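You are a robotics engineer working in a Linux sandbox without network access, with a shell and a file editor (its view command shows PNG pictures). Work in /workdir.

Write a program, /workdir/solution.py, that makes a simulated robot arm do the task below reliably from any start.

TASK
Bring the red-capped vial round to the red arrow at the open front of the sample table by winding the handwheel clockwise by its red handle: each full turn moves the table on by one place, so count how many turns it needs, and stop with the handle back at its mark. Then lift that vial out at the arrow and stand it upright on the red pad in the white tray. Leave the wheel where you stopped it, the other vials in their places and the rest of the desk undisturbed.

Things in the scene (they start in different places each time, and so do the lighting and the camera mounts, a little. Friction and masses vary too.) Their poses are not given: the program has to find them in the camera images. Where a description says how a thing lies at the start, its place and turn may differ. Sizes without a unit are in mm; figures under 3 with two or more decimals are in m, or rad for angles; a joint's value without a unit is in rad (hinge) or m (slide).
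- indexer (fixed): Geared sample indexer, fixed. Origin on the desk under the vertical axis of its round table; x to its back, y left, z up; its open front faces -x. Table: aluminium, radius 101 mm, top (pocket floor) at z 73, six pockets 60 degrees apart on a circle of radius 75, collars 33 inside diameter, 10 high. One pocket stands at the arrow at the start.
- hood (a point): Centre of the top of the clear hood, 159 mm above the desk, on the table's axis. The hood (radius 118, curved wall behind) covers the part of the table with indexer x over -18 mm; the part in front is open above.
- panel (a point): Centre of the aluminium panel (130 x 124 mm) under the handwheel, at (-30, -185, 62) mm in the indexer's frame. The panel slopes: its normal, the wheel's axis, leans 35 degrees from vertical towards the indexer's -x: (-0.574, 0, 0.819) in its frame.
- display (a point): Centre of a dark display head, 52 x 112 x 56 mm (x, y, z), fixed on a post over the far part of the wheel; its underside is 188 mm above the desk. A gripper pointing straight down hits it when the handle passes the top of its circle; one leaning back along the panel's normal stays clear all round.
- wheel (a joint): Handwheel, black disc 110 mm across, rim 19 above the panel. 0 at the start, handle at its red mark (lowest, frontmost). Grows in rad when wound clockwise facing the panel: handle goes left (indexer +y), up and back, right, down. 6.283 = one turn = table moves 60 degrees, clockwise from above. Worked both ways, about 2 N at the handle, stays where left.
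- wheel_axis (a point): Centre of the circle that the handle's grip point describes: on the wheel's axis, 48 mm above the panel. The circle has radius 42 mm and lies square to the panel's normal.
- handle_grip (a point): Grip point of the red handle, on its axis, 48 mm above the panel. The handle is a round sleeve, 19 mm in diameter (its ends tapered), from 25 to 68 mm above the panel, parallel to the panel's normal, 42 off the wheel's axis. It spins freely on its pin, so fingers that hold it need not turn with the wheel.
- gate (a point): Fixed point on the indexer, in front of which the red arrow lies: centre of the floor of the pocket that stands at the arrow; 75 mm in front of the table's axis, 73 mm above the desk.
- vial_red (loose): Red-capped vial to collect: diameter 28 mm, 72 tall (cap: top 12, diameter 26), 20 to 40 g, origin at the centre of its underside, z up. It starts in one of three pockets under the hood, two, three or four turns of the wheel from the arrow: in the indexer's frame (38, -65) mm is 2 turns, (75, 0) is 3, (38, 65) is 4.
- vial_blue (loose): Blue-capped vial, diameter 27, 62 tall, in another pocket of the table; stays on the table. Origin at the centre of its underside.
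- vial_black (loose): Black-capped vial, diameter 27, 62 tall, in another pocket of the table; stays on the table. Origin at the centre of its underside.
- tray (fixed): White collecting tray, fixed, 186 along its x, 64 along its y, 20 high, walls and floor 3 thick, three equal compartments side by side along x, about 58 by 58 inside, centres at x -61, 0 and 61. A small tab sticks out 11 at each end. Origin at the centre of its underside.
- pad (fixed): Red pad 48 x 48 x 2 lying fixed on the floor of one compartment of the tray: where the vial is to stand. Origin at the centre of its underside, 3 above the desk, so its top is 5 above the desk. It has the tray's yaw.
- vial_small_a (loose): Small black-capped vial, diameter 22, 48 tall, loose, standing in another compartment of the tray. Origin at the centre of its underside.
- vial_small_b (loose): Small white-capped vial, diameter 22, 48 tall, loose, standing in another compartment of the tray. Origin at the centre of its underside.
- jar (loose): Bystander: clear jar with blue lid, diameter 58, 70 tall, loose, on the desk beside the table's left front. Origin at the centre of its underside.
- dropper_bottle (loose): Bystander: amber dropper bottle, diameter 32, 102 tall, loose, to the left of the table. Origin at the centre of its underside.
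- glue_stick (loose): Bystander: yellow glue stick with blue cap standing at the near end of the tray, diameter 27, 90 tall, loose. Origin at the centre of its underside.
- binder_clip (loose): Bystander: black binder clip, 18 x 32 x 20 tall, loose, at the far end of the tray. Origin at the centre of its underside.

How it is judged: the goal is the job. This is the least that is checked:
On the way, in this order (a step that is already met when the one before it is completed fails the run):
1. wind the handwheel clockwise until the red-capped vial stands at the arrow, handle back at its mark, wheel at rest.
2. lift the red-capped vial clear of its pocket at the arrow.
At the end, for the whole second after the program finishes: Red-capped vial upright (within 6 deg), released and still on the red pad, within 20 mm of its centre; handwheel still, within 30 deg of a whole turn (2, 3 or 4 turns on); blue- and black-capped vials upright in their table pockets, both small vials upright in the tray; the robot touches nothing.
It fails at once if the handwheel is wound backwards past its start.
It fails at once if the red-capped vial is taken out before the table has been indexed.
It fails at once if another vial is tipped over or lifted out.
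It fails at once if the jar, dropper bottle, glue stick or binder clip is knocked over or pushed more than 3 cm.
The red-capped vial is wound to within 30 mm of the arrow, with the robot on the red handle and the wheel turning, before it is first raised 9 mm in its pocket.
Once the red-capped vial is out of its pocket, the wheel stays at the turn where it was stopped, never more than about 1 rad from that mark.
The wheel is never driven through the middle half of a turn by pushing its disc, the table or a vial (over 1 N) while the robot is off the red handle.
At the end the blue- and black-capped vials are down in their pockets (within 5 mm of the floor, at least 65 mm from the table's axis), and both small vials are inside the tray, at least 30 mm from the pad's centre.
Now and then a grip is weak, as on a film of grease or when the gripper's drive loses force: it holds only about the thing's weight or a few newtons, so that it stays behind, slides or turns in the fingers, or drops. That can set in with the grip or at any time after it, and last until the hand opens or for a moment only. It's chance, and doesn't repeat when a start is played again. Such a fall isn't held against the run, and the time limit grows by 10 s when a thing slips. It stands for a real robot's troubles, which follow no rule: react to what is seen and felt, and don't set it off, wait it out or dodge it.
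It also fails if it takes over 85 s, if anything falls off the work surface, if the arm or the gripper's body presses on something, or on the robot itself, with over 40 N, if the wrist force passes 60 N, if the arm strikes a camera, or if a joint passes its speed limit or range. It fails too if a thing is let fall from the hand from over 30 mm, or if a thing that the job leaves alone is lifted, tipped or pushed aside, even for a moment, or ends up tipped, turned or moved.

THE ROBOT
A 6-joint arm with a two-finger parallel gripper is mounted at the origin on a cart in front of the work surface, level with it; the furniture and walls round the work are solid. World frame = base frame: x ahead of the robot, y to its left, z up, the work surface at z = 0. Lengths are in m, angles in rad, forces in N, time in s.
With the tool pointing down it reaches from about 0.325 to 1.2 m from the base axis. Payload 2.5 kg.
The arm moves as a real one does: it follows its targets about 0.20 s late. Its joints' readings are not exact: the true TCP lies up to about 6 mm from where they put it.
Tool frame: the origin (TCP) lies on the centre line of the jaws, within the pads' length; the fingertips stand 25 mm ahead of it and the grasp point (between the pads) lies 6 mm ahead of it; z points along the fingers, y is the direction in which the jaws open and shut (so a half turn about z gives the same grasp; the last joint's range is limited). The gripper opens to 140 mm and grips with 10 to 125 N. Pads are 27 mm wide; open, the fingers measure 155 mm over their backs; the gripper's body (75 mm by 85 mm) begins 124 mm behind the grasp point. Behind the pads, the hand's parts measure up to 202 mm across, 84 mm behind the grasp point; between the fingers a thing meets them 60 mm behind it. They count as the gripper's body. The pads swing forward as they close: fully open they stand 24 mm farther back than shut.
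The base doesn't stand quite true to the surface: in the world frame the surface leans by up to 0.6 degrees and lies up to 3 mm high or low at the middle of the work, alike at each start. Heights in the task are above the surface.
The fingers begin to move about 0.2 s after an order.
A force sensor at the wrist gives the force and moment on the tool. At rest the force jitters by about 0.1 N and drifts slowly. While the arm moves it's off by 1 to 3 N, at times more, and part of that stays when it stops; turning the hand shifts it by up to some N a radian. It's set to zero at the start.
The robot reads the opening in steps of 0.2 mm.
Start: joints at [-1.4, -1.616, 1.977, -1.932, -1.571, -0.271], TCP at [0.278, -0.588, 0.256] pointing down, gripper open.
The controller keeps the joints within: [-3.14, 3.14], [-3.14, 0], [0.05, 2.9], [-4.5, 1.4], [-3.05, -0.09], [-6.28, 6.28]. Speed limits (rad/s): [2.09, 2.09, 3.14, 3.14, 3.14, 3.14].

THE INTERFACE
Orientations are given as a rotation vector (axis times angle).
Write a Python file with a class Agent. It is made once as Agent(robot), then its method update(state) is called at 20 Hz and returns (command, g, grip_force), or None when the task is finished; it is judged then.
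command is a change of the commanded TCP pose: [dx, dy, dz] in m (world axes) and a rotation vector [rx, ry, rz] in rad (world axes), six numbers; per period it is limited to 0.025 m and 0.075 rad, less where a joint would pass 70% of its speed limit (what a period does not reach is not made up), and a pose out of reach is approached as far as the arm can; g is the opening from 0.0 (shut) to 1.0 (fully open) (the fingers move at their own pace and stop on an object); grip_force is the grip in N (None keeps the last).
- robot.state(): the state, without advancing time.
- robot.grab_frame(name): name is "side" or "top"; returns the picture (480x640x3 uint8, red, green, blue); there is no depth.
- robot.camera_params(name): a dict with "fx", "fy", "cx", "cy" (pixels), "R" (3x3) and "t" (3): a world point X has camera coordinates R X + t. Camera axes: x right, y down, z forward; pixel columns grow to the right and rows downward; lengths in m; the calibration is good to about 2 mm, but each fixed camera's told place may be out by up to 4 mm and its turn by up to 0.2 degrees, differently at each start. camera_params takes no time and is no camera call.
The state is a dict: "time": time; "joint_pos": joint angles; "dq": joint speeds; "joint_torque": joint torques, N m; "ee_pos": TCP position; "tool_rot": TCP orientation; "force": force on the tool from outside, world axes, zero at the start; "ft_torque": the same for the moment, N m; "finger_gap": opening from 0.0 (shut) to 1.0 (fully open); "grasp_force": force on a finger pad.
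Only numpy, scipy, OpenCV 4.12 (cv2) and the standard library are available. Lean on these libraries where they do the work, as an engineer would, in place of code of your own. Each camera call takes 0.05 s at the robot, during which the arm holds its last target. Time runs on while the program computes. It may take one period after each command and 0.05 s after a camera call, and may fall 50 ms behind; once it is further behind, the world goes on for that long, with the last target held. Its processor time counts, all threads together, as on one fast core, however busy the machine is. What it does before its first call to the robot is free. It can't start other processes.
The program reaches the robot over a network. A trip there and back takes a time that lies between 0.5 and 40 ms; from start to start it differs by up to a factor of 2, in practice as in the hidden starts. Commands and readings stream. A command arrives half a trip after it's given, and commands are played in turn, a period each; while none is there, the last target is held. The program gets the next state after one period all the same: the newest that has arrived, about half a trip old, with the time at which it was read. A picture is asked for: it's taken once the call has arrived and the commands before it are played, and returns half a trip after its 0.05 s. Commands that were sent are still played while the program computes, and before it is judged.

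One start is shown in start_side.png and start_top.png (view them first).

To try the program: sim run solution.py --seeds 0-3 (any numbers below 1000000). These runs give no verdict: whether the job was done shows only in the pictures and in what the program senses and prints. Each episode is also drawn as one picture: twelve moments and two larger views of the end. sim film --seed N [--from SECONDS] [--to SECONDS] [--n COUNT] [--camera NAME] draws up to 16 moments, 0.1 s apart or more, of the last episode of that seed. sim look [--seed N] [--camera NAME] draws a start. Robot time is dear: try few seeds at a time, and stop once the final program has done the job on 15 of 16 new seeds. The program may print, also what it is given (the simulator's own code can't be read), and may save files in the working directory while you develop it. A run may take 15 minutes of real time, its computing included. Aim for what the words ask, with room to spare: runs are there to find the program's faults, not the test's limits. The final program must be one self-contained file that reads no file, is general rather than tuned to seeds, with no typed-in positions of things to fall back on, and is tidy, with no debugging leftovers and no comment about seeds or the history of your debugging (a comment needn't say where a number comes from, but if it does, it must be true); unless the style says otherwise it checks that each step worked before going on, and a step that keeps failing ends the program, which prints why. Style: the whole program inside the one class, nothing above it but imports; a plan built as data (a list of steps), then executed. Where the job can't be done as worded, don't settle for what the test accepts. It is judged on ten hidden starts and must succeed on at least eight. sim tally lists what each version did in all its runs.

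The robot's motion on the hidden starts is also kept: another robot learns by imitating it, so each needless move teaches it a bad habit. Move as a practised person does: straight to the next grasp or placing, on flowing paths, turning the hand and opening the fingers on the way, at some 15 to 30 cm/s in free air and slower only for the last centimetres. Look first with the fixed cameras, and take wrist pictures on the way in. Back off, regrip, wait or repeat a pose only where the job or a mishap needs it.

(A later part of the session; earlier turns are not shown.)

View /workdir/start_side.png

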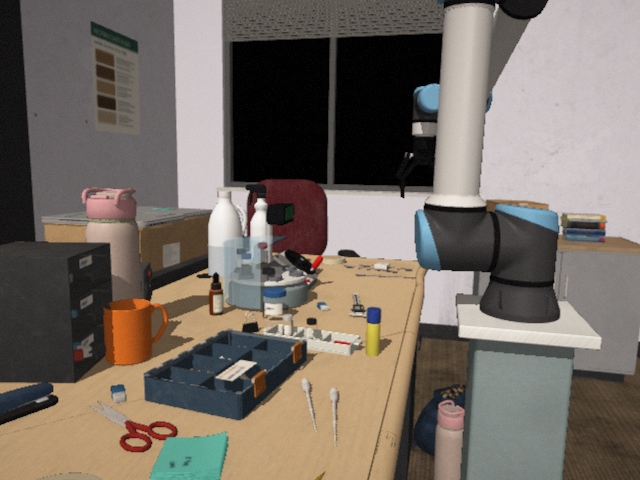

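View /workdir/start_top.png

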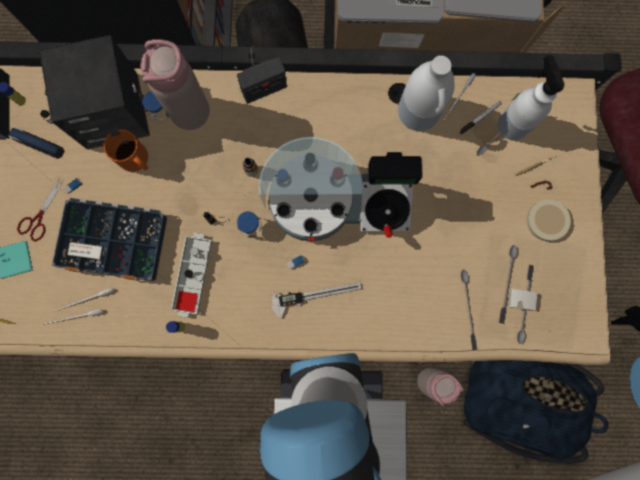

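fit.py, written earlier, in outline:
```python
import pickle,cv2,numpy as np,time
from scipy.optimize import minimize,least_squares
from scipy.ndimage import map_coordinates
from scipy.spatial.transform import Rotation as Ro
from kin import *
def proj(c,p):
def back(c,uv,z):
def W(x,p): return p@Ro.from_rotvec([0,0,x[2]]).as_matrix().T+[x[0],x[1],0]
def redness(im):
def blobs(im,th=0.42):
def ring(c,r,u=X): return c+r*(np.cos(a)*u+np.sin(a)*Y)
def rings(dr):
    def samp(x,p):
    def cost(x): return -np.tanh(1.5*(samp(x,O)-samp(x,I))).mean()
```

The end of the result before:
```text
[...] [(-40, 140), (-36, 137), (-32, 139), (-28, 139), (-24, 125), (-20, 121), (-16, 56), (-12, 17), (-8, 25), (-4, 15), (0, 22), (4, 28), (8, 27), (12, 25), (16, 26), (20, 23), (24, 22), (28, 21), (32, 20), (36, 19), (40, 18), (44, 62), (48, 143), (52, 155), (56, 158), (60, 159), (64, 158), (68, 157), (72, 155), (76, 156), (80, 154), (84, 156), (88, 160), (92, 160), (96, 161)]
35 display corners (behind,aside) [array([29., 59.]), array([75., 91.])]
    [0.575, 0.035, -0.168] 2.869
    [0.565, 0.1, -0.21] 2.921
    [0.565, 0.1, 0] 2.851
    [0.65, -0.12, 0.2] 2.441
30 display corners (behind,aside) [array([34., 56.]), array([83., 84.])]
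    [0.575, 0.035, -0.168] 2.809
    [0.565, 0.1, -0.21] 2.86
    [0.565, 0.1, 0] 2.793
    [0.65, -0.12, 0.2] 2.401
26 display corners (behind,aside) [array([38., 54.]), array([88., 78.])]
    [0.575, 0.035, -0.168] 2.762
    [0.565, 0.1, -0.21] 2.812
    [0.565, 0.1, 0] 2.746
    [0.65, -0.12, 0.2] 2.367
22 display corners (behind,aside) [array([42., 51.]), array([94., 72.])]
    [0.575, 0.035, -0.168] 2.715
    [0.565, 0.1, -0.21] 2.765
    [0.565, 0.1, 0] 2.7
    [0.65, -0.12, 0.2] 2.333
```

```bash
cd /workdir; cat > solution.py <<'E'
import cv2
import numpy as np
from scipy.interpolate import BSpline
from scipy.ndimage import map_coordinates
from scipy.optimize import minimize
from scipy.spatial.transform import Rotation, Slerp


class Agent:
    DT = 0.05
    X, Y, Z = np.eye(3)
    PANEL = np.array([-0.030, -0.185, 0.062])
    NORMAL = np.array([-0.574, 0.0, 0.819])
    SLOPE = np.array([0.819, 0.0, 0.574])
    CRANK = 0.042
    LEAN = np.radians(28)

    def __init__(self, robot):
        self.robot = robot
        self.state = robot.state()
        self.pos = np.array(self.state["ee_pos"])
        self.rot = Rotation.from_rotvec(self.state["tool_rot"])
        self.opening, self.grip = 1.0, 20.0
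        self.program = self.run()

    def update(self, state):
        self.state = state
        return next(self.program, None)

    def command(self, pos=None, rot=None):
        step = np.zeros(3) if pos is None else pos - self.pos
        turn = np.zeros(3) if rot is None else (rot * self.rot.inv()).as_rotvec()
        self.pos = self.pos + step
        self.rot = Rotation.from_rotvec(turn) * self.rot
        return np.r_[step, turn], self.opening, self.grip

    def hold(self, t):
        for _ in range(round(t / self.DT)):
            yield self.command()

    def travel(self, points, rot, speed=0.27):
        poly = np.vstack([self.pos, points])
        k = min(2, len(poly) - 1)
        knots = np.r_[[0] * k, np.linspace(0, 1, len(poly) - k + 1), [1] * k]
        path = BSpline(knots, poly, k)(np.linspace(0, 1, 200))
        s = np.r_[0, np.cumsum(np.linalg.norm(np.diff(path, axis=0), axis=1))]
        v = np.minimum(speed, np.sqrt(2 * np.minimum(0.6 * s, 0.35 * (s[-1] - s))))
        t = np.r_[0, np.cumsum(2 * np.diff(s) / (v[1:] + v[:-1]))]
        turn = Slerp([0, 1], Rotation.concatenate([self.rot, rot]))
        for now in np.linspace(0, t[-1], int(t[-1] / self.DT) + 2)[1:]:
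            f = np.clip(np.interp(now, t, s) / s[-1] * 1.2-0.1, 0, 1)
            yield self.command(np.array([np.interp(now, t, c) for c in path.T]), turn(f * f * (3 - 2 * f)))

    def run(self):
        import sys; sys.path.insert(0,'/workdir')
        x = POSE
        Rz = Rotation.from_rotvec([0, 0, x[2]])
        n, u, y = Rz.apply([self.NORMAL, self.SLOPE, self.Y])
        o = np.array([x[0], x[1], 0])
        back = Rz.apply([-np.sin(self.LEAN), 0, np.cos(self.LEAN)])
        R = Rotation.from_matrix(np.c_[np.cross(y, back), -y, -back])
        c = o + Rz.apply(self.PANEL) + n * 0.054 + back * 0.006
        th = 0.19
        arm = lambda t: self.CRANK * (np.sin(t) * y - np.cos(t) * u)
        self.opening = 0.45
        h = c + arm(th)
        yield from self.travel([h + back * 0.11, h], R)
        yield from self.hold(0.6)
        self.snap('pre')
        f0 = self.state['force'].copy()
        for g in np.arange(0.45, 0, -0.02):
            self.opening = g
            yield self.command()
        self.opening = 0
        yield from self.hold(0.6)
        self.snap('grip')
        w = 0
        while th < 6 * np.pi:
            f = self.state['force'] - f0
            e = self.state['ee_pos'] - c
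            e -= n * (e @ n); e /= np.linalg.norm(e)
            fr = f @ e
            c = c + self.DT * 0.0005 * (fr * e + (f @ n) * n)
            w = min(w + 0.03, (1.0 if th < 6 else 2.0 if th<12 else 3) / (1 + (fr / 10) ** 2), np.sqrt(2*3*(6*np.pi-th))+0.05)
            th += w * self.DT
            self.dbg = np.r_[th, c]
            if np.linalg.norm(f) > 35: print('abort'); return
            yield self.command(c + arm(th))
        yield from self.hold(0.6)
        self.snap('end')
        self.opening = 0.4
        yield from self.hold(0.8)
        R2 = Rotation.from_matrix(np.c_[np.cross(y, self.Z), -y, -self.Z])
        g = o + Rz.apply([-0.075, 0, 0.128])
        yield from self.travel([self.pos + back * 0.09, g + self.Z * 0.09, g], R2)
        yield from self.hold(0.6)
        self.snap('prev')
        for q in np.arange(0.4, 0.1, -0.02):
            self.opening = q
            yield self.command()
        self.opening = 0
        yield from self.hold(0.6)
        self.snap('gripv')
        p = PAD + self.Z * 0.055
        yield from self.travel([g + self.Z * 0.1, p + self.Z * 0.15, p+self.Z*0.012], R2)
        yield from self.hold(0.4)
        self.snap('above')
        f0 = self.state['force'].copy()
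        for _ in range(80):
            if (self.state['force'] - f0)[2] > 3: break
            yield self.command(self.pos - self.Z * 0.0007)
        yield from self.hold(0.5)
        self.opening = 0.36
        yield from self.hold(0.8)
        yield from self.travel([self.pos + self.Z * 0.08], R2)
        yield from self.hold(0.4)
        self.snap('fin')
E
cat > devtail.py <<'E'


import pickle, os, time
_A = Agent
class Agent(_A):
    def __init__(s, robot):
        s.log=[]; s.snaps=[]; s.dbg=None; s.tag='%d'%(time.time()*10%1e7)
        class P:
            def state(_): return robot.state()
            def camera_params(_,n): return robot.camera_params(n)
            def grab_frame(_,n):
                im=robot.grab_frame(n); s.snaps.append((s.log[-1]['time'] if s.log else 0,n,im)); return im
        s.cams={n:robot.camera_params(n) for n in ('top','side')}
        s.tag='%04d'%int(abs(s.cams['top']['t'][0])*1e6%1e4)
        super().__init__(P())
    def snap(s,name):
        s.robot.grab_frame('top'); s.robot.grab_frame('side')
    def update(s, st):
        t=time.process_time()
        r=None
        try:
            r=super().update(st)
        finally:
            s.log.append(dict(st,cmd=s.pos.copy(),crot=s.rot.as_rotvec(),g=s.opening,dbg=s.dbg,cpu=time.process_time()-t,step=getattr(s,'step',None)))
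            if r is None or st['time']>84 and len(s.log)%10==0:
                pickle.dump(dict(log=s.log,snaps=s.snaps,cams=s.cams),open('/workdir/logs/%s.pkl'%s.tag,'wb')); print('log',s.tag)
        return r
E
mkdir -p logs; python3 - <<'E'
from fit import *
d=D[0];print(back(d['top_p'],(205.3,286.3),.005))
E
python3 -c "import matplotlib; print(matplotlib.__version__)"
```

```text
[0.41109163 0.35433015 0.005     ]
Traceback (most recent call last):
  File "<string>", line 1, in <module>
    import matplotlib; print(matplotlib.__version__)
    ^^^^^^^^^^^^^^^^^
ModuleNotFoundError: No module named 'matplotlib'
```

```bash
cd /workdir; (echo "import numpy as np; POSE=[0.629,-0.112,-0.193]; PAD=np.array([.411,.354,.005])"; cat solution.py devtail.py) > dev.py; sim run dev.py --seeds 0; ls pics logs
```

```text
seed 0: ran (7.17 s)
  peaks (forces smoothed over 0.04 s; joint_speed as a share of its limit): {'wrist_N': 38.46, 'joint_speed': 0.26}
  printed:
    abort
    log 8344
seed 0 drawn, picture: /workdir/pics/film_13_0.png
1 run
logs:
8344.pkl

pics:
all_side.png
all_top.png
film_13_0.png
look_1.png
look_2.png
z1.png
z2.png
```

```bash
cd /workdir; cat > show.py <<'E'
import pickle,sys,numpy as np
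np.set_printoptions(suppress=True,linewidth=220,precision=1,floatmode='fixed')
L=pickle.load(open('logs/%s.pkl'%sys.argv[1],'rb'))['log']
a,b,k=float(sys.argv[2]),float(sys.argv[3]),int(sys.argv[4])
for l in L[::k]:
    if a<=l['time']<=b: print('%.2f'%l['time'],l['cmd']*1e3,l['ee_pos']*1e3,'F',l['force'],'T',l['ft_torque']*100,'g %.0f %.1f gf %.1f'%(l['g']*140,l['finger_gap']*140,l['grasp_force']),'' if l['dbg'] is None else '%.2f %s'%(l['dbg'][0],l['dbg'][1:]*1e3), l.get('step') or '')
E
python3 show.py 8344 0 9 1
```

View /workdir/pics/film_13_0.png

```text
0.00 [ 278.7 -586.2  255.9] [ 277.9 -587.6  256.2] F [0.0 0.0 0.0] T [-0.0 -0.1  0.0] g 63 140.1 gf 0.0  
0.04 [ 279.4 -584.7  255.6] [ 277.9 -587.6  256.2] F [ 0.1 -0.1  0.0] T [-0.4  0.0  0.1] g 63 140.1 gf 0.0  
0.09 [ 280.9 -581.9  255.0] [ 278.0 -587.6  256.2] F [-0.1 -0.2  0.2] T [-2.9  1.3 -0.3] g 63 140.1 gf 0.0  
0.14 [ 283.1 -577.6  254.0] [ 278.1 -587.3  256.1] F [ 0.0 -0.1  0.2] T [-4.1  1.8  0.5] g 63 140.1 gf 0.0  
0.19 [ 286.0 -571.9  252.8] [ 278.5 -586.6  256.0] F [-0.5  0.1  0.3] T [-5.4  3.4 -0.6] g 63 140.1 gf 0.0  
0.24 [ 289.6 -565.1  251.2] [ 279.1 -585.3  255.7] F [-0.6 -0.5 -0.5] T [-9.4  5.9  0.4] g 63 134.1 gf 0.0  
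0.29 [ 293.9 -557.0  249.4] [ 280.2 -583.2  255.3] F [-0.2 -1.2 -0.4] T [-11.6   6.4  -0.1] g 63 121.9 gf 0.0  
0.34 [ 298.8 -547.6  247.2] [ 281.9 -580.1  254.6] F [-1.0 -0.1  0.2] T [-12.5   6.5   0.2] g 63 109.2 gf 0.0  
0.39 [ 304.4 -537.1  244.7] [ 284.1 -575.8  253.6] F [-1.7 -1.0  0.8] T [-12.0   6.1   0.4] g 63 96.8 gf 0.0  
0.44 [ 310.4 -525.7  241.9] [ 287.0 -570.3  252.3] F [-0.3 -1.3  0.7] T [-11.9   7.1   0.0] g 63 84.4 gf 0.0  
0.49 [ 316.5 -514.4  239.0] [ 290.5 -563.7  250.9] F [-0.1 -0.5  0.5] T [-12.4   6.6   0.2] g 63 71.8 gf 0.0  
0.54 [ 322.6 -503.1  236.1] [ 294.8 -555.9  249.1] F [-1.0 -0.8 -1.6] T [-13.8   5.9  -0.8] g 63 63.5 gf 0.0  
0.59 [ 328.8 -491.8  233.1] [ 299.6 -546.9  247.0] F [-1.8 -0.4 -0.8] T [-10.1   3.3  -1.4] g 63 63.0 gf 0.0  
0.64 [ 335.0 -480.5  230.0] [ 304.9 -537.1  244.7] F [-0.5  1.1  0.5] T [-6.7  1.1 -0.9] g 63 63.0 gf 0.0  
0.69 [ 341.2 -469.3  226.8] [ 310.5 -526.7  242.1] F [-1.2  0.3  0.0] T [-3.6  2.6 -0.2] g 63 63.0 gf 0.0  
0.74 [ 347.5 -458.2  223.5] [ 316.4 -516.0  239.4] F [-2.4 -1.2  0.0] T [ 0.2  3.7 -0.2] g 63 63.0 gf 0.0  
0.79 [ 353.8 -447.1  220.1] [ 322.3 -505.0  236.6] F [-0.9  0.4 -0.9] T [ 2.6  6.1 -0.3] g 63 63.0 gf 0.0  
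0.84 [ 360.1 -436.0  216.5] [ 328.4 -493.9  233.6] F [-0.3 -1.0  0.2] T [ 5.5  8.8 -0.6] g 63 63.0 gf 0.0  
0.89 [ 366.5 -425.1  212.9] [ 334.5 -482.8  230.5] F [-0.8 -1.1 -1.5] T [ 9.6 13.4  0.1] g 63 63.0 gf 0.0  
0.94 [ 372.9 -414.2  209.1] [ 340.7 -471.7  227.3] F [-0.8 -1.3 -1.1] T [11.6 17.0  0.1] g 63 63.0 gf 0.0  
0.99 [ 379.4 -403.3  205.2] [ 346.9 -460.6  224.0] F [-0.4  0.7 -0.7] T [15.4 21.5  0.2] g 63 63.0 gf 0.0  
1.04 [ 386.0 -392.6  201.1] [ 353.2 -449.5  220.6] F [0.3 1.1 0.8] T [18.8 27.8  0.0] g 63 63.0 gf 0.0  
1.09 [ 392.6 -382.0  196.9] [ 359.5 -438.5  217.0] F [-0.6  0.1  0.1] T [19.6 33.2  0.6] g 63 63.0 gf 0.0  
1.14 [ 399.2 -371.5  192.4] [ 365.9 -427.6  213.3] F [-0.0  1.1  0.3] T [22.1 40.0 -0.2] g 63 63.0 gf 0.0  
1.19 [ 405.9 -361.1  187.8] [ 372.3 -416.7  209.5] F [ 0.1  0.0 -0.2] T [24.3 45.8  1.5] g 63 63.0 gf 0.0  
1.24 [ 412.7 -350.9  182.9] [ 378.8 -405.9  205.5] F [-1.6  1.3 -0.2] T [25.9 52.2  1.9] g 63 63.0 gf 0.0  
1.29 [ 419.6 -340.8  177.7] [ 385.3 -395.2  201.4] F [-2.2 -0.5 -0.1] T [26.4 59.4  0.8] g 63 63.0 gf 0.0  
1.34 [ 426.5 -331.0  172.3] [ 391.9 -384.6  197.1] F [-1.7  1.1 -2.0] T [26.4 66.2  1.3] g 63 63.0 gf 0.0  
1.39 [ 433.5 -321.4  166.5] [ 398.6 -374.1  192.6] F [-0.7  1.6 -0.5] T [28.2 72.6  1.5] g 63 63.0 gf 0.0  
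1.44 [ 440.7 -312.1  160.4] [ 405.3 -363.8  187.8] F [-0.6 -1.5 -0.3] T [28.6 78.0  0.4] g 63 63.0 gf 0.0  
1.49 [ 447.7 -303.4  153.9] [ 412.1 -353.6  182.9] F [-0.3  1.2  0.3] T [28.4 83.5  1.3] g 63 63.0 gf 0.0  
1.54 [ 454.5 -295.7  147.4] [ 419.0 -343.7  177.7] F [-1.6  1.6 -0.2] T [27.6 91.1  1.7] g 63 63.0 gf 0.0  
1.59 [ 460.8 -288.9  140.9] [ 426.0 -334.0  172.2] F [-1.7  1.5  0.6] T [27.6 95.2  1.8] g 63 63.0 gf 0.0  
1.64 [ 466.7 -283.1  134.5] [ 433.0 -324.6  166.4] F [-0.4  0.4  2.0] T [27.8 98.6  2.5] g 63 63.0 gf 0.0  
1.69 [ 472.1 -278.4  128.2] [ 439.9 -315.6  160.4] F [-1.0 -0.4 -1.0] T [ 29.0 103.4   2.8] g 63 63.0 gf 0.0  
1.74 [ 477.1 -274.5  122.0] [ 446.7 -307.3  154.2] F [-0.5  0.8 -0.3] T [ 29.1 105.0   4.1] g 63 63.0 gf 0.0  
1.79 [ 481.6 -271.6  116.1] [ 453.2 -299.7  147.9] F [-2.3  0.8 -1.2] T [ 29.3 108.4   4.9] g 63 63.0 gf 0.0  
1.84 [ 485.5 -269.5  110.6] [ 459.4 -292.9  141.6] F [-0.5  0.3 -0.9] T [ 28.3 110.2   5.6] g 63 63.0 gf 0.0  
1.89 [ 488.9 -268.1  105.5] [ 465.1 -287.0  135.3] F [ 0.5  0.4 -0.2] T [ 27.6 110.1   4.4] g 63 63.0 gf 0.0  
1.94 [ 491.8 -267.3  100.9] [ 470.5 -282.1  129.2] F [ 0.6  0.2 -0.9] T [ 28.6 111.1   4.2] g 63 63.0 gf 0.0  
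1.99 [ 494.2 -266.9   97.0] [ 475.4 -277.9  123.2] F [-0.4  0.7 -0.5] T [ 27.1 111.5   4.4] g 63 63.0 gf 0.0  
2.04 [ 496.1 -266.8   93.7] [ 479.9 -274.7  117.6] F [ 0.4  0.5 -0.9] T [ 25.7 110.4   5.1] g 63 63.0 gf 0.0  
2.09 [ 497.5 -266.8   91.2] [ 483.8 -272.2  112.2] F [-0.6  0.4 -0.9] T [ 26.5 112.1   4.4] g 63 63.0 gf 0.0  
2.14 [ 498.5 -266.9   89.4] [ 487.2 -270.3  107.3] F [-1.3  1.0 -0.7] T [ 26.1 112.5   4.6] g 63 63.0 gf 0.0  
2.19 [ 498.9 -267.0   88.4] [ 490.2 -269.0  102.8] F [-1.1  0.2 -0.8] T [ 24.3 110.6   2.9] g 63 63.0 gf 0.0  
2.24 [ 499.3 -267.1   87.8] [ 492.6 -268.2   98.9] F [-0.4 -0.5 -0.6] T [ 23.4 112.1   3.1] g 63 63.0 gf 0.0  
2.29 [ 499.3 -267.1   87.8] [ 494.6 -267.6   95.7] F [-0.2  0.4 -0.6] T [ 22.1 112.6   1.8] g 63 63.0 gf 0.0  
2.34 [ 499.3 -267.1   87.8] [ 496.1 -267.3   93.1] F [-0.3  0.3 -1.0] T [ 20.7 112.6   2.0] g 63 63.0 gf 0.0  
2.39 [ 499.3 -267.1   87.8] [ 497.2 -267.2   91.2] F [-0.9 -0.5 -1.3] T [ 20.8 113.8   2.1] g 63 63.0 gf 0.0  
2.44 [ 499.3 -267.1   87.8] [ 498.0 -267.1   89.9] F [-0.8  0.2 -1.1] T [ 20.7 113.3   0.9] g 63 63.0 gf 0.0  
2.49 [ 499.3 -267.1   87.8] [ 498.5 -267.1   89.0] F [-1.0 -0.3 -1.0] T [ 20.4 113.5   1.1] g 63 63.0 gf 0.0  
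2.54 [ 499.3 -267.1   87.8] [ 498.8 -267.1   88.6] F [-1.2 -0.3 -0.6] T [ 19.8 113.8   0.6] g 63 63.0 gf 0.0  
2.59 [ 499.3 -267.1   87.8] [ 499.0 -267.0   88.3] F [-0.8 -0.2 -0.5] T [ 20.6 112.1   1.0] g 63 63.0 gf 0.0  
2.64 [ 499.3 -267.1   87.8] [ 499.1 -267.0   88.1] F [-0.6 -0.2 -0.6] T [ 19.0 112.3   0.5] g 63 63.0 gf 0.0  
2.69 [ 499.3 -267.1   87.8] [ 499.2 -267.0   88.0] F [-0.7 -0.2 -0.5] T [ 19.2 113.3   0.4] g 63 63.0 gf 0.0  
2.74 [ 499.3 -267.1   87.8] [ 499.2 -267.1   87.9] F [-0.7 -0.2 -0.7] T [ 19.0 112.5   1.0] g 63 63.0 gf 0.0  
2.79 [ 499.3 -267.1   87.8] [ 499.2 -267.1   87.9] F [-0.7 -0.2 -0.6] T [ 19.7 112.4   0.6] g 63 63.0 gf 0.0  
2.84 [ 499.3 -267.1   87.8] [ 499.2 -267.1   87.9] F [-0.7 -0.3 -0.5] T [ 19.5 113.0   0.0] g 63 63.0 gf 0.0  
2.89 [ 499.3 -267.1   87.8] [ 499.2 -267.1   87.9] F [-0.8 -0.4 -0.5] T [ 19.7 112.2   0.9] g 63 63.0 gf 0.0  
3.08 [ 499.3 -267.1   87.8] [ 499.3 -267.1   87.9] F [-0.7 -0.3 -0.5] T [ 19.7 112.6  -0.2] g 60 63.0 gf 0.0  
3.12 [ 499.3 -267.1   87.8] [ 499.3 -267.1   87.9] F [-0.7 -0.2 -0.6] T [ 19.3 112.0   1.9] g 57 63.0 gf 0.0  
3.17 [ 499.3 -267.1   87.8] [ 499.3 -267.1   87.9] F [-0.8 -0.3 -0.6] T [ 19.0 111.7   0.8] g 55 63.0 gf 0.0  
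3.23 [ 499.3 -267.1   87.8] [ 499.3 -267.1   87.8] F [-0.7 -0.3 -0.5] T [ 19.6 113.2   0.6] g 52 63.0 gf 0.0  
3.27 [ 499.3 -267.1   87.8] [ 499.3 -267.1   87.9] F [-0.7 -0.2 -0.6] T [ 20.5 112.0   0.1] g 49 63.0 gf 0.0  
3.33 [ 499.3 -267.1   87.8] [ 499.3 -267.1   87.9] F [-0.7 -0.3 -0.5] T [ 20.3 111.9   0.1] g 46 60.5 gf 0.0  
3.38 [ 499.3 -267.1   87.8] [ 499.3 -267.1   87.9] F [-0.8 -0.3 -0.5] T [ 18.6 113.3   0.5] g 43 57.7 gf 0.0  
3.42 [ 499.3 -267.1   87.8] [ 499.3 -267.1   87.9] F [-0.7 -0.3 -0.5] T [ 19.8 114.3   0.4] g 41 55.0 gf 0.0  
3.48 [ 499.3 -267.1   87.8] [ 499.3 -267.1   87.9] F [-0.7 -0.2 -0.5] T [ 20.5 113.5   0.7] g 38 52.2 gf 0.0  
3.52 [ 499.3 -267.1   87.8] [ 499.3 -267.1   87.9] F [-0.7 -0.2 -0.6] T [ 20.4 113.1   1.1] g 35 49.4 gf 0.0  
3.58 [ 499.3 -267.1   87.8] [ 499.3 -267.1   87.8] F [-0.8 -0.2 -0.5] T [ 20.3 113.9   0.7] g 32 46.5 gf 0.0  
3.62 [ 499.3 -267.1   87.8] [ 499.3 -267.1   87.9] F [-1.8 -1.7 -0.1] T [-32.8 130.4 -28.1] g 29 43.7 gf 0.9  
3.67 [ 499.3 -267.1   87.8] [ 499.3 -267.3   88.0] F [-2.0 -1.4  0.5] T [-27.7 132.3 -25.7] g 27 40.9 gf 0.8  
3.73 [ 499.3 -267.1   87.8] [ 499.3 -267.3   88.0] F [-2.1 -1.4  0.5] T [-26.7 131.9 -25.5] g 24 38.2 gf 0.8  
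3.77 [ 499.3 -267.1   87.8] [ 499.3 -267.4   88.0] F [-1.9 -1.5  0.6] T [-27.7 131.0 -25.9] g 21 35.4 gf 0.8  
3.83 [ 499.3 -267.1   87.8] [ 499.3 -267.4   88.0] F [-1.8 -1.5  0.6] T [-26.6 130.8 -25.4] g 18 32.7 gf 0.8  
3.88 [ 499.3 -267.1   87.8] [ 499.3 -267.4   88.0] F [-1.8 -1.4  0.6] T [-25.5 132.6 -25.9] g 15 29.7 gf 0.8  
3.92 [ 499.3 -267.1   87.8] [ 499.3 -267.4   88.0] F [-2.1 -1.3  0.5] T [-26.5 132.8 -24.6] g 13 26.9 gf 0.8  
3.98 [ 499.3 -267.1   87.8] [ 499.3 -267.4   88.0] F [-2.1 -1.5  0.6] T [-25.7 134.0 -25.5] g 10 24.1 gf 0.8  
4.03 [ 499.3 -267.1   87.8] [ 499.3 -267.4   88.0] F [-2.3 -1.2  0.6] T [-26.8 136.6 -26.7] g 7 21.4 gf 0.9  
4.08 [ 499.3 -267.1   87.8] [ 499.3 -267.4   88.0] F [-1.9 -0.6  1.6] T [ -5.8 111.7 -11.2] g 4 18.6 gf 2.5  
4.12 [ 499.3 -267.1   87.8] [ 499.3 -267.3   88.1] F [-6.3  0.4  5.7] T [ 20.9 181.9  -5.5] g 1 17.7 gf 20.4  
4.17 [ 499.3 -267.1   87.8] [ 499.3 -267.3   88.1] F [-5.7  0.1  5.2] T [ 13.3 173.9  -9.5] g 0 17.7 gf 20.4  
4.22 [ 499.3 -267.1   87.8] [ 499.3 -267.3   88.1] F [-5.6  0.0  4.9] T [ 10.2 171.9 -10.4] g 0 17.7 gf 20.4  
4.28 [ 499.3 -267.1   87.8] [ 499.3 -267.3   88.1] F [-5.5  0.1  4.9] T [ 10.4 171.9  -9.6] g 0 17.7 gf 20.4  
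4.33 [ 499.3 -267.1   87.8] [ 499.3 -267.3   88.1] F [-5.5  0.0  4.7] T [  8.8 171.5 -10.1] g 0 17.7 gf 20.3  
4.38 [ 499.3 -267.1   87.8] [ 499.3 -267.3   88.1] F [-5.4  0.0  4.9] T [  9.3 172.2 -10.7] g 0 17.7 gf 20.3  
4.42 [ 499.3 -267.1   87.8] [ 499.3 -267.3   88.1] F [-5.4 -0.0  4.8] T [  9.4 170.9 -11.1] g 0 17.7 gf 20.3  
4.47 [ 499.3 -267.1   87.8] [ 499.3 -267.3   88.1] F [-5.5  0.2  4.8] T [  9.3 170.3 -10.3] g 0 17.7 gf 20.3  
4.53 [ 499.3 -267.1   87.8] [ 499.3 -267.3   88.1] F [-5.5  0.1  4.8] T [  9.9 171.9 -11.1] g 0 17.7 gf 20.3  
4.58 [ 499.3 -267.1   87.8] [ 499.3 -267.3   88.1] F [-5.5  0.1  4.8] T [  9.8 170.9 -10.5] g 0 17.7 gf 20.3  
4.62 [ 499.3 -267.1   87.8] [ 499.3 -267.3   88.1] F [-5.6 -0.0  4.8] T [  8.7 172.0 -10.1] g 0 17.7 gf 20.3  
4.67 [ 499.3 -267.1   87.8] [ 499.3 -267.3   88.1] F [-5.5  0.1  4.8] T [  9.6 172.0 -10.3] g 0 17.7 gf 20.3  
4.72 [ 499.3 -267.1   87.8] [ 499.3 -267.3   88.1] F [-5.4  0.1  4.8] T [  9.1 171.1 -10.2] g 0 17.7 gf 20.3  
4.78 [ 499.2 -267.0   88.0] [ 499.3 -267.3   88.1] F [-5.6 -0.0  4.9] T [  9.0 172.2 -10.4] g 0 17.7 gf 20.3 0.19 [ 530.8 -281.3  111.7] 
4.96 [ 499.1 -266.8   88.1] [ 499.3 -267.3   88.1] F [-5.5  0.1  4.8] T [  8.8 171.5 -11.0] g 0 17.7 gf 20.3 0.19 [ 530.7 -281.3  111.8] 
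5.01 [ 499.1 -266.6   88.3] [ 499.3 -267.3   88.1] F [-5.3 -0.1  4.6] T [  6.3 170.0 -12.2] g 0 17.7 gf 20.3 0.20 [ 530.6 -281.3  111.9] 
5.06 [ 499.1 -266.4   88.4] [ 499.3 -267.3   88.1] F [-3.9 -1.0  2.9] T [-16.1 152.4 -20.8] g 0 17.7 gf 20.1 0.21 [ 530.5 -281.2  112.0] 
5.11 [ 499.2 -266.1   88.5] [ 499.2 -267.3   88.2] F [-1.1 -2.1 -0.0] T [-38.7 108.7 -29.1] g 0 17.7 gf 19.8 0.21 [ 530.5 -281.2  112.0] 
5.16 [ 499.4 -265.8   88.4] [ 499.2 -267.1   88.2] F [ 2.7 -3.4 -3.9] T [-63.9  45.2 -36.3] g 0 17.7 gf 19.5 0.22 [ 530.6 -281.3  112.0] 
5.21 [ 499.8 -265.4   88.3] [ 499.2 -266.9   88.3] F [ 6.9 -4.7 -7.3] T [-90.9 -18.0 -43.8] g 0 17.7 gf 19.6 0.23 [ 530.8 -281.3  111.8] 
5.26 [ 500.3 -265.0   88.2] [ 499.3 -266.7   88.4] F [10.0 -5.6 -9.8] T [-111.4  -66.8  -50.2] g 0 17.5 gf 19.6 0.24 [ 531.1 -281.4  111.6] 
5.31 [ 500.8 -264.6   88.0] [ 499.4 -266.5   88.5] F [ 10.9  -5.9 -10.9] T [-120.3  -81.4  -53.7] g 0 17.5 gf 19.6 0.26 [ 531.4 -281.5  111.3] 
5.36 [ 501.3 -264.1   87.9] [ 499.5 -266.2   88.5] F [ 8.5 -5.0 -8.4] T [-106.6  -44.9  -49.5] g 0 17.5 gf 19.8 0.27 [ 531.7 -281.6  111.1] 
5.41 [ 501.7 -263.5   87.9] [ 499.8 -266.0   88.5] F [ 3.0 -3.3 -3.7] T [-74.4  37.9 -41.4] g 0 17.5 gf 20.4 0.29 [ 531.8 -281.6  111.0] 
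5.46 [ 501.9 -262.8   88.2] [ 500.1 -265.7   88.4] F [-4.9 -1.4  4.0] T [-24.0 161.3 -26.5] g 0 17.5 gf 21.3 0.31 [ 531.7 -281.6  111.2] 
5.51 [ 502.0 -262.0   88.7] [ 500.4 -265.4   88.4] F [-13.7   1.1  12.3] T [ 34.4 300.0 -10.5] g 0 17.5 gf 22.4 0.33 [ 531.4 -281.5  111.5] 
5.56 [ 501.9 -261.1   89.3] [ 500.7 -265.0   88.3] F [-21.1   3.8  19.6] T [ 84.1 419.5   4.2] g 0 17.5 gf 23.2 0.35 [ 530.9 -281.4  112.0] 
5.61 [ 501.7 -260.2   90.1] [ 501.0 -264.6   88.4] F [-24.7   5.0  22.8] T [108.7 474.6  11.2] g 0 17.5 gf 23.7 0.37 [ 530.3 -281.2  112.6] 
5.66 [ 501.7 -259.2   90.9] [ 501.3 -264.0   88.6] F [-22.2   4.2  20.7] T [ 91.5 433.4   6.2] g 0 17.5 gf 23.5 0.39 [ 529.8 -281.1  113.1] 
5.71 [ 501.9 -258.2   91.4] [ 501.5 -263.3   88.9] F [-12.4   0.3  11.9] T [ 21.6 279.5 -15.8] g 0 17.5 gf 22.4 0.42 [ 529.5 -281.0  113.4] 
5.76 [ 502.7 -257.3   91.6] [ 501.7 -262.4   89.3] F [ 3.5 -4.8 -3.4] T [-98.2  30.8 -52.3] g 0 17.5 gf 20.5 0.45 [ 529.6 -281.1  113.4] 
5.81 [ 503.8 -256.6   91.4] [ 501.9 -261.4   89.8] F [ 21.3 -10.5 -19.9] T [-236.2 -246.0  -97.4] g 0 17.5 gf 19.8 0.47 [ 530.2 -281.3  112.9] 
5.86 [ 503.8 -256.6   91.4] [ 502.1 -260.5   90.3] F [ 25.9 -12.7 -24.5] T [-281.5 -319.8 -113.7] g 0 17.5 gf 20.0 0.49 [ 530.9 -281.5  112.3]
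```

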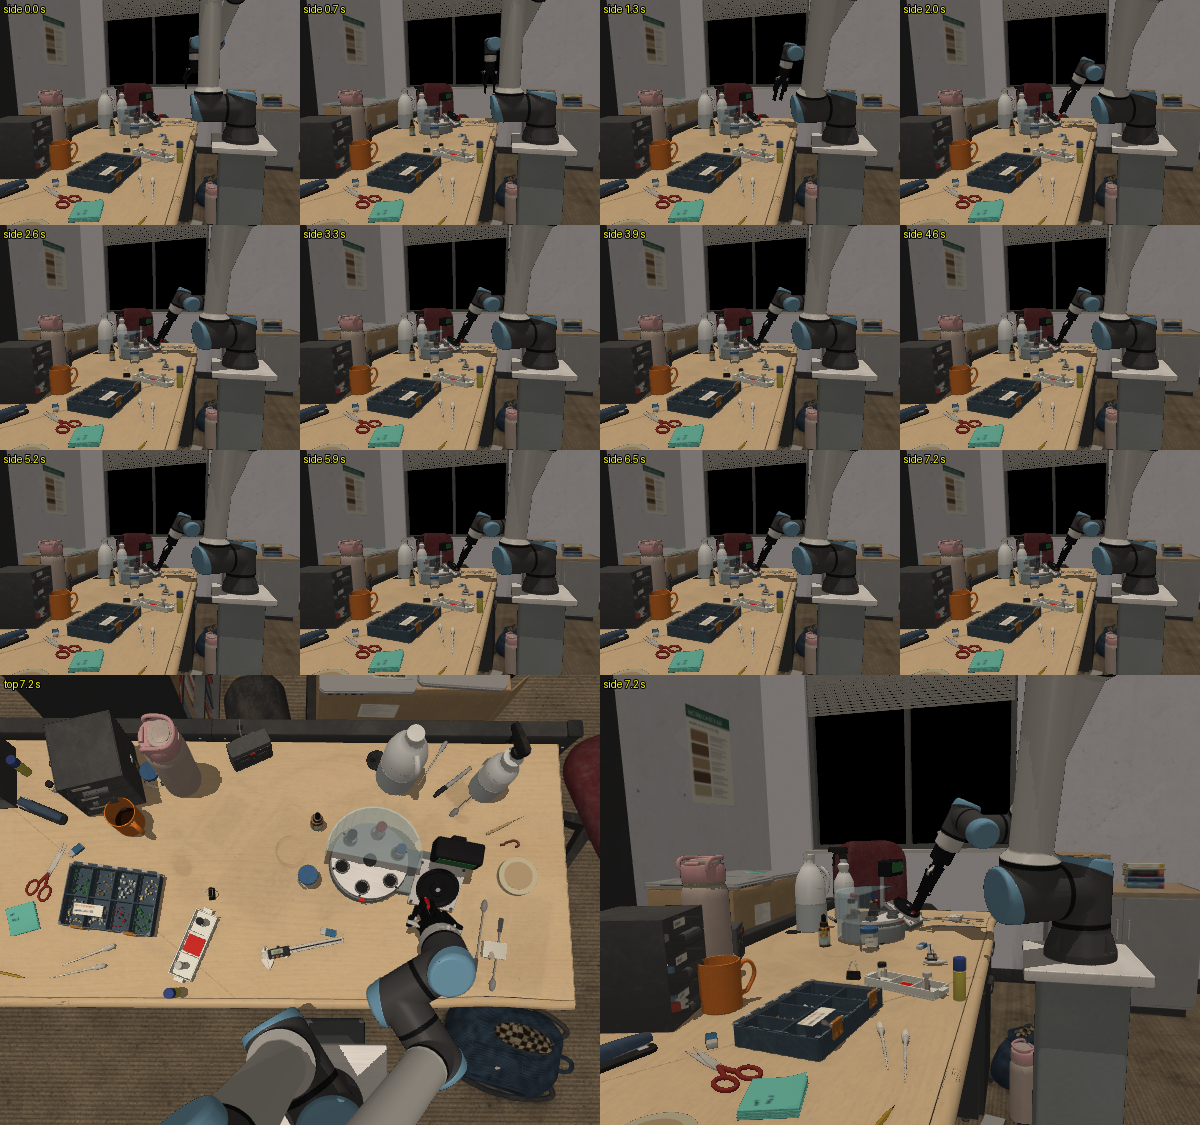

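```bash
cd /workdir; cat > ident.py <<'E'
import pickle,sys,numpy as np
from scipy.optimize import least_squares
from scipy.signal import lsim
np.set_printoptions(suppress=True,linewidth=200,precision=2)
L=pickle.load(open('logs/8344.pkl','rb'))['log']
t=np.array([l['time'] for l in L]);c=np.array([l['cmd'] for l in L]);e=np.array([l['ee_pos'] for l in L]);F=np.array([l['force'] for l in L])
T=np.arange(0,t[-1],.005)
def sim(p):
    C=np.array([np.interp(T-p[0],t,c[:,i]) for i in range(3)]).T
    return np.array([np.interp(t,T,lsim(([1],[p[2]**2,p[1],1]),C[:,i]-e[0,i],T)[1]+e[0,i]) for i in range(3)]).T
m=t<2.9
r=least_squares(lambda p:(sim(p)-e)[m].ravel()*1e3,[.05,.2,.1]);print(r.x,np.abs(r.fun).max())
s=sim(r.x)
from scipy.spatial.transform import Rotation as Ro
B=Ro.from_rotvec([0,0,-.193]).apply([[.819,0,.574],[0,1,0],[-.574,0,.819]])
for i in np.where(t>3.5)[0]: print('%.2f'%t[i],B@(s[i]-e[65])*1e3,B@(e[i]-e[65])*1e3,B@(e[i]-s[i])*1e3,B@(F[i]-F[65]))
E
python3 ident.py
```

```text
[0.11 0.15 0.07] 0.6924813852049461
3.52 [-0.  0.  0.] [ 0. -0.  0.] [ 0. -0.  0.] [ 0.05  0.11 -0.07]
3.58 [-0.  0.  0.] [-0.  0. -0.] [-0.  0. -0.] [-0.    0.08  0.01]
3.62 [-0.  0.  0.] [-0.   -0.01  0.  ] [ 0.   -0.01  0.  ] [-0.37 -1.55  0.77]
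3.67 [-0.  0.  0.] [ 0.11 -0.19  0.07] [ 0.11 -0.19  0.07] [-0.2  -1.27  1.46]
3.73 [-0.  0.  0.] [ 0.17 -0.26  0.09] [ 0.17 -0.26  0.09] [-0.3  -1.36  1.53]
3.77 [-0.  0.  0.] [ 0.18 -0.28  0.1 ] [ 0.18 -0.28  0.1 ] [-0.06 -1.37  1.39]
3.83 [-0.  0.  0.] [ 0.19 -0.28  0.11] [ 0.19 -0.28  0.11] [ 0.   -1.38  1.37]
3.88 [-0.  0.  0.] [ 0.19 -0.29  0.11] [ 0.19 -0.29  0.11] [ 0.   -1.3   1.39]
3.92 [-0.  0.  0.] [ 0.18 -0.28  0.1 ] [ 0.18 -0.28  0.1 ] [-0.32 -1.28  1.49]
3.98 [-0.  0.  0.] [ 0.17 -0.28  0.1 ] [ 0.17 -0.28  0.1 ] [-0.25 -1.39  1.53]
4.03 [-0.  0.  0.] [ 0.17 -0.28  0.1 ] [ 0.17 -0.28  0.1 ] [-0.41 -1.19  1.69]
4.08 [-0.  0.  0.] [ 0.17 -0.28  0.1 ] [ 0.17 -0.28  0.1 ] [ 0.41 -0.49  2.36]
4.12 [-0.  0.  0.] [ 0.2  -0.27  0.12] [ 0.2  -0.27  0.12] [-0.98 -0.4   8.28]
4.17 [-0.  0.  0.] [ 0.19 -0.27  0.13] [ 0.19 -0.27  0.13] [-0.78 -0.51  7.52]
4.22 [-0.  0.  0.] [ 0.19 -0.26  0.13] [ 0.2  -0.26  0.13] [-0.74 -0.61  7.22]
4.28 [-0.  0.  0.] [ 0.19 -0.26  0.13] [ 0.19 -0.26  0.13] [-0.7  -0.55  7.19]
4.33 [-0.  0.  0.] [ 0.19 -0.26  0.13] [ 0.19 -0.26  0.13] [-0.84 -0.59  7.05]
4.38 [-0.  0.  0.] [ 0.2  -0.26  0.13] [ 0.2  -0.26  0.13] [-0.69 -0.57  7.09]
4.42 [-0.  0.  0.] [ 0.2  -0.26  0.14] [ 0.2  -0.26  0.14] [-0.71 -0.61  7.07]
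4.47 [-0.  0.  0.] [ 0.19 -0.26  0.13] [ 0.2  -0.26  0.13] [-0.79 -0.43  7.06]
4.53 [-0.  0.  0.] [ 0.2  -0.26  0.14] [ 0.2  -0.26  0.14] [-0.78 -0.48  7.11]
4.58 [-0.  0.  0.] [ 0.2  -0.26  0.13] [ 0.2  -0.26  0.13] [-0.79 -0.56  7.09]
4.62 [-0.  0.  0.] [ 0.19 -0.26  0.13] [ 0.2  -0.26  0.13] [-0.82 -0.64  7.1 ]
4.67 [-0.  0.  0.] [ 0.19 -0.26  0.13] [ 0.2  -0.26  0.13] [-0.83 -0.52  7.06]
4.72 [-0.  0.  0.] [ 0.2  -0.26  0.13] [ 0.2  -0.26  0.13] [-0.72 -0.53  7.03]
4.78 [-0.  0.  0.] [ 0.19 -0.26  0.13] [ 0.2  -0.26  0.13] [-0.78 -0.63  7.15]
4.96 [-0.    0.03  0.08] [ 0.19 -0.26  0.13] [ 0.2  -0.29  0.06] [-0.77 -0.54  7.11]
5.01 [-0.    0.06  0.13] [ 0.19 -0.26  0.14] [ 0.2  -0.32  0.01] [-0.68 -0.67  6.82]
5.06 [-0.    0.09  0.19] [ 0.19 -0.26  0.18] [ 0.2  -0.34 -0.01] [-0.42 -1.28  4.49]
5.11 [-0.    0.13  0.25] [ 0.19 -0.21  0.24] [ 0.2  -0.33 -0.  ] [ 0.31 -1.8   0.43]
5.16 [0.   0.2  0.32] [ 0.21 -0.06  0.32] [ 0.21 -0.26 -0.  ] [ 1.32 -2.39 -5.02]
5.21 [0.02 0.32 0.41] [0.24 0.11 0.41] [ 0.22 -0.2  -0.01] [  3.01  -2.86 -10.37]
5.26 [0.06 0.49 0.49] [0.29 0.34 0.47] [ 0.24 -0.15 -0.02] [  4.17  -3.18 -14.21]
5.31 [0.12 0.73 0.51] [0.36 0.6  0.49] [ 0.25 -0.13 -0.02] [  4.35  -3.28 -15.7 ]
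5.36 [0.21 1.02 0.46] [0.45 0.87 0.44] [ 0.24 -0.15 -0.01] [  3.65  -2.82 -12.14]
5.41 [0.35 1.36 0.31] [0.59 1.19 0.33] [ 0.25 -0.18  0.02] [ 1.69 -2.2  -5.07]
5.46 [0.52 1.77 0.09] [0.75 1.5  0.16] [ 0.23 -0.26  0.07] [-0.54 -1.91  5.95]
5.51 [ 0.72  2.23 -0.16] [ 0.93  1.86 -0.02] [ 0.2  -0.37  0.14] [-3.22 -1.07 17.98]
5.56 [ 0.95  2.75 -0.4 ] [ 1.12  2.26 -0.18] [ 0.18 -0.49  0.22] [-5.38  0.09 28.4 ]
5.61 [ 1.17  3.33 -0.53] [ 1.34  2.76 -0.26] [ 0.17 -0.56  0.28] [-6.68  0.65 33.23]
5.66 [ 1.39  3.98 -0.51] [ 1.57  3.39 -0.2 ] [ 0.18 -0.59  0.31] [-5.76  0.3  29.93]
5.71 [ 1.59  4.69 -0.29] [ 1.82  4.14 -0.  ] [ 0.23 -0.55  0.29] [-2.27 -1.61 16.8 ]
5.76 [1.78 5.48 0.12] [2.08 5.05 0.32] [ 0.3  -0.43  0.21] [ 2.56 -3.57 -5.23]
5.81 [1.99 6.32 0.64] [2.4  6.03 0.74] [ 0.41 -0.29  0.1 ] [  8.25  -5.73 -29.46]
5.86 [2.22 7.15 1.13] [2.71 7.04 1.16] [ 0.49 -0.11  0.02] [  9.61  -7.1  -36.01]
```

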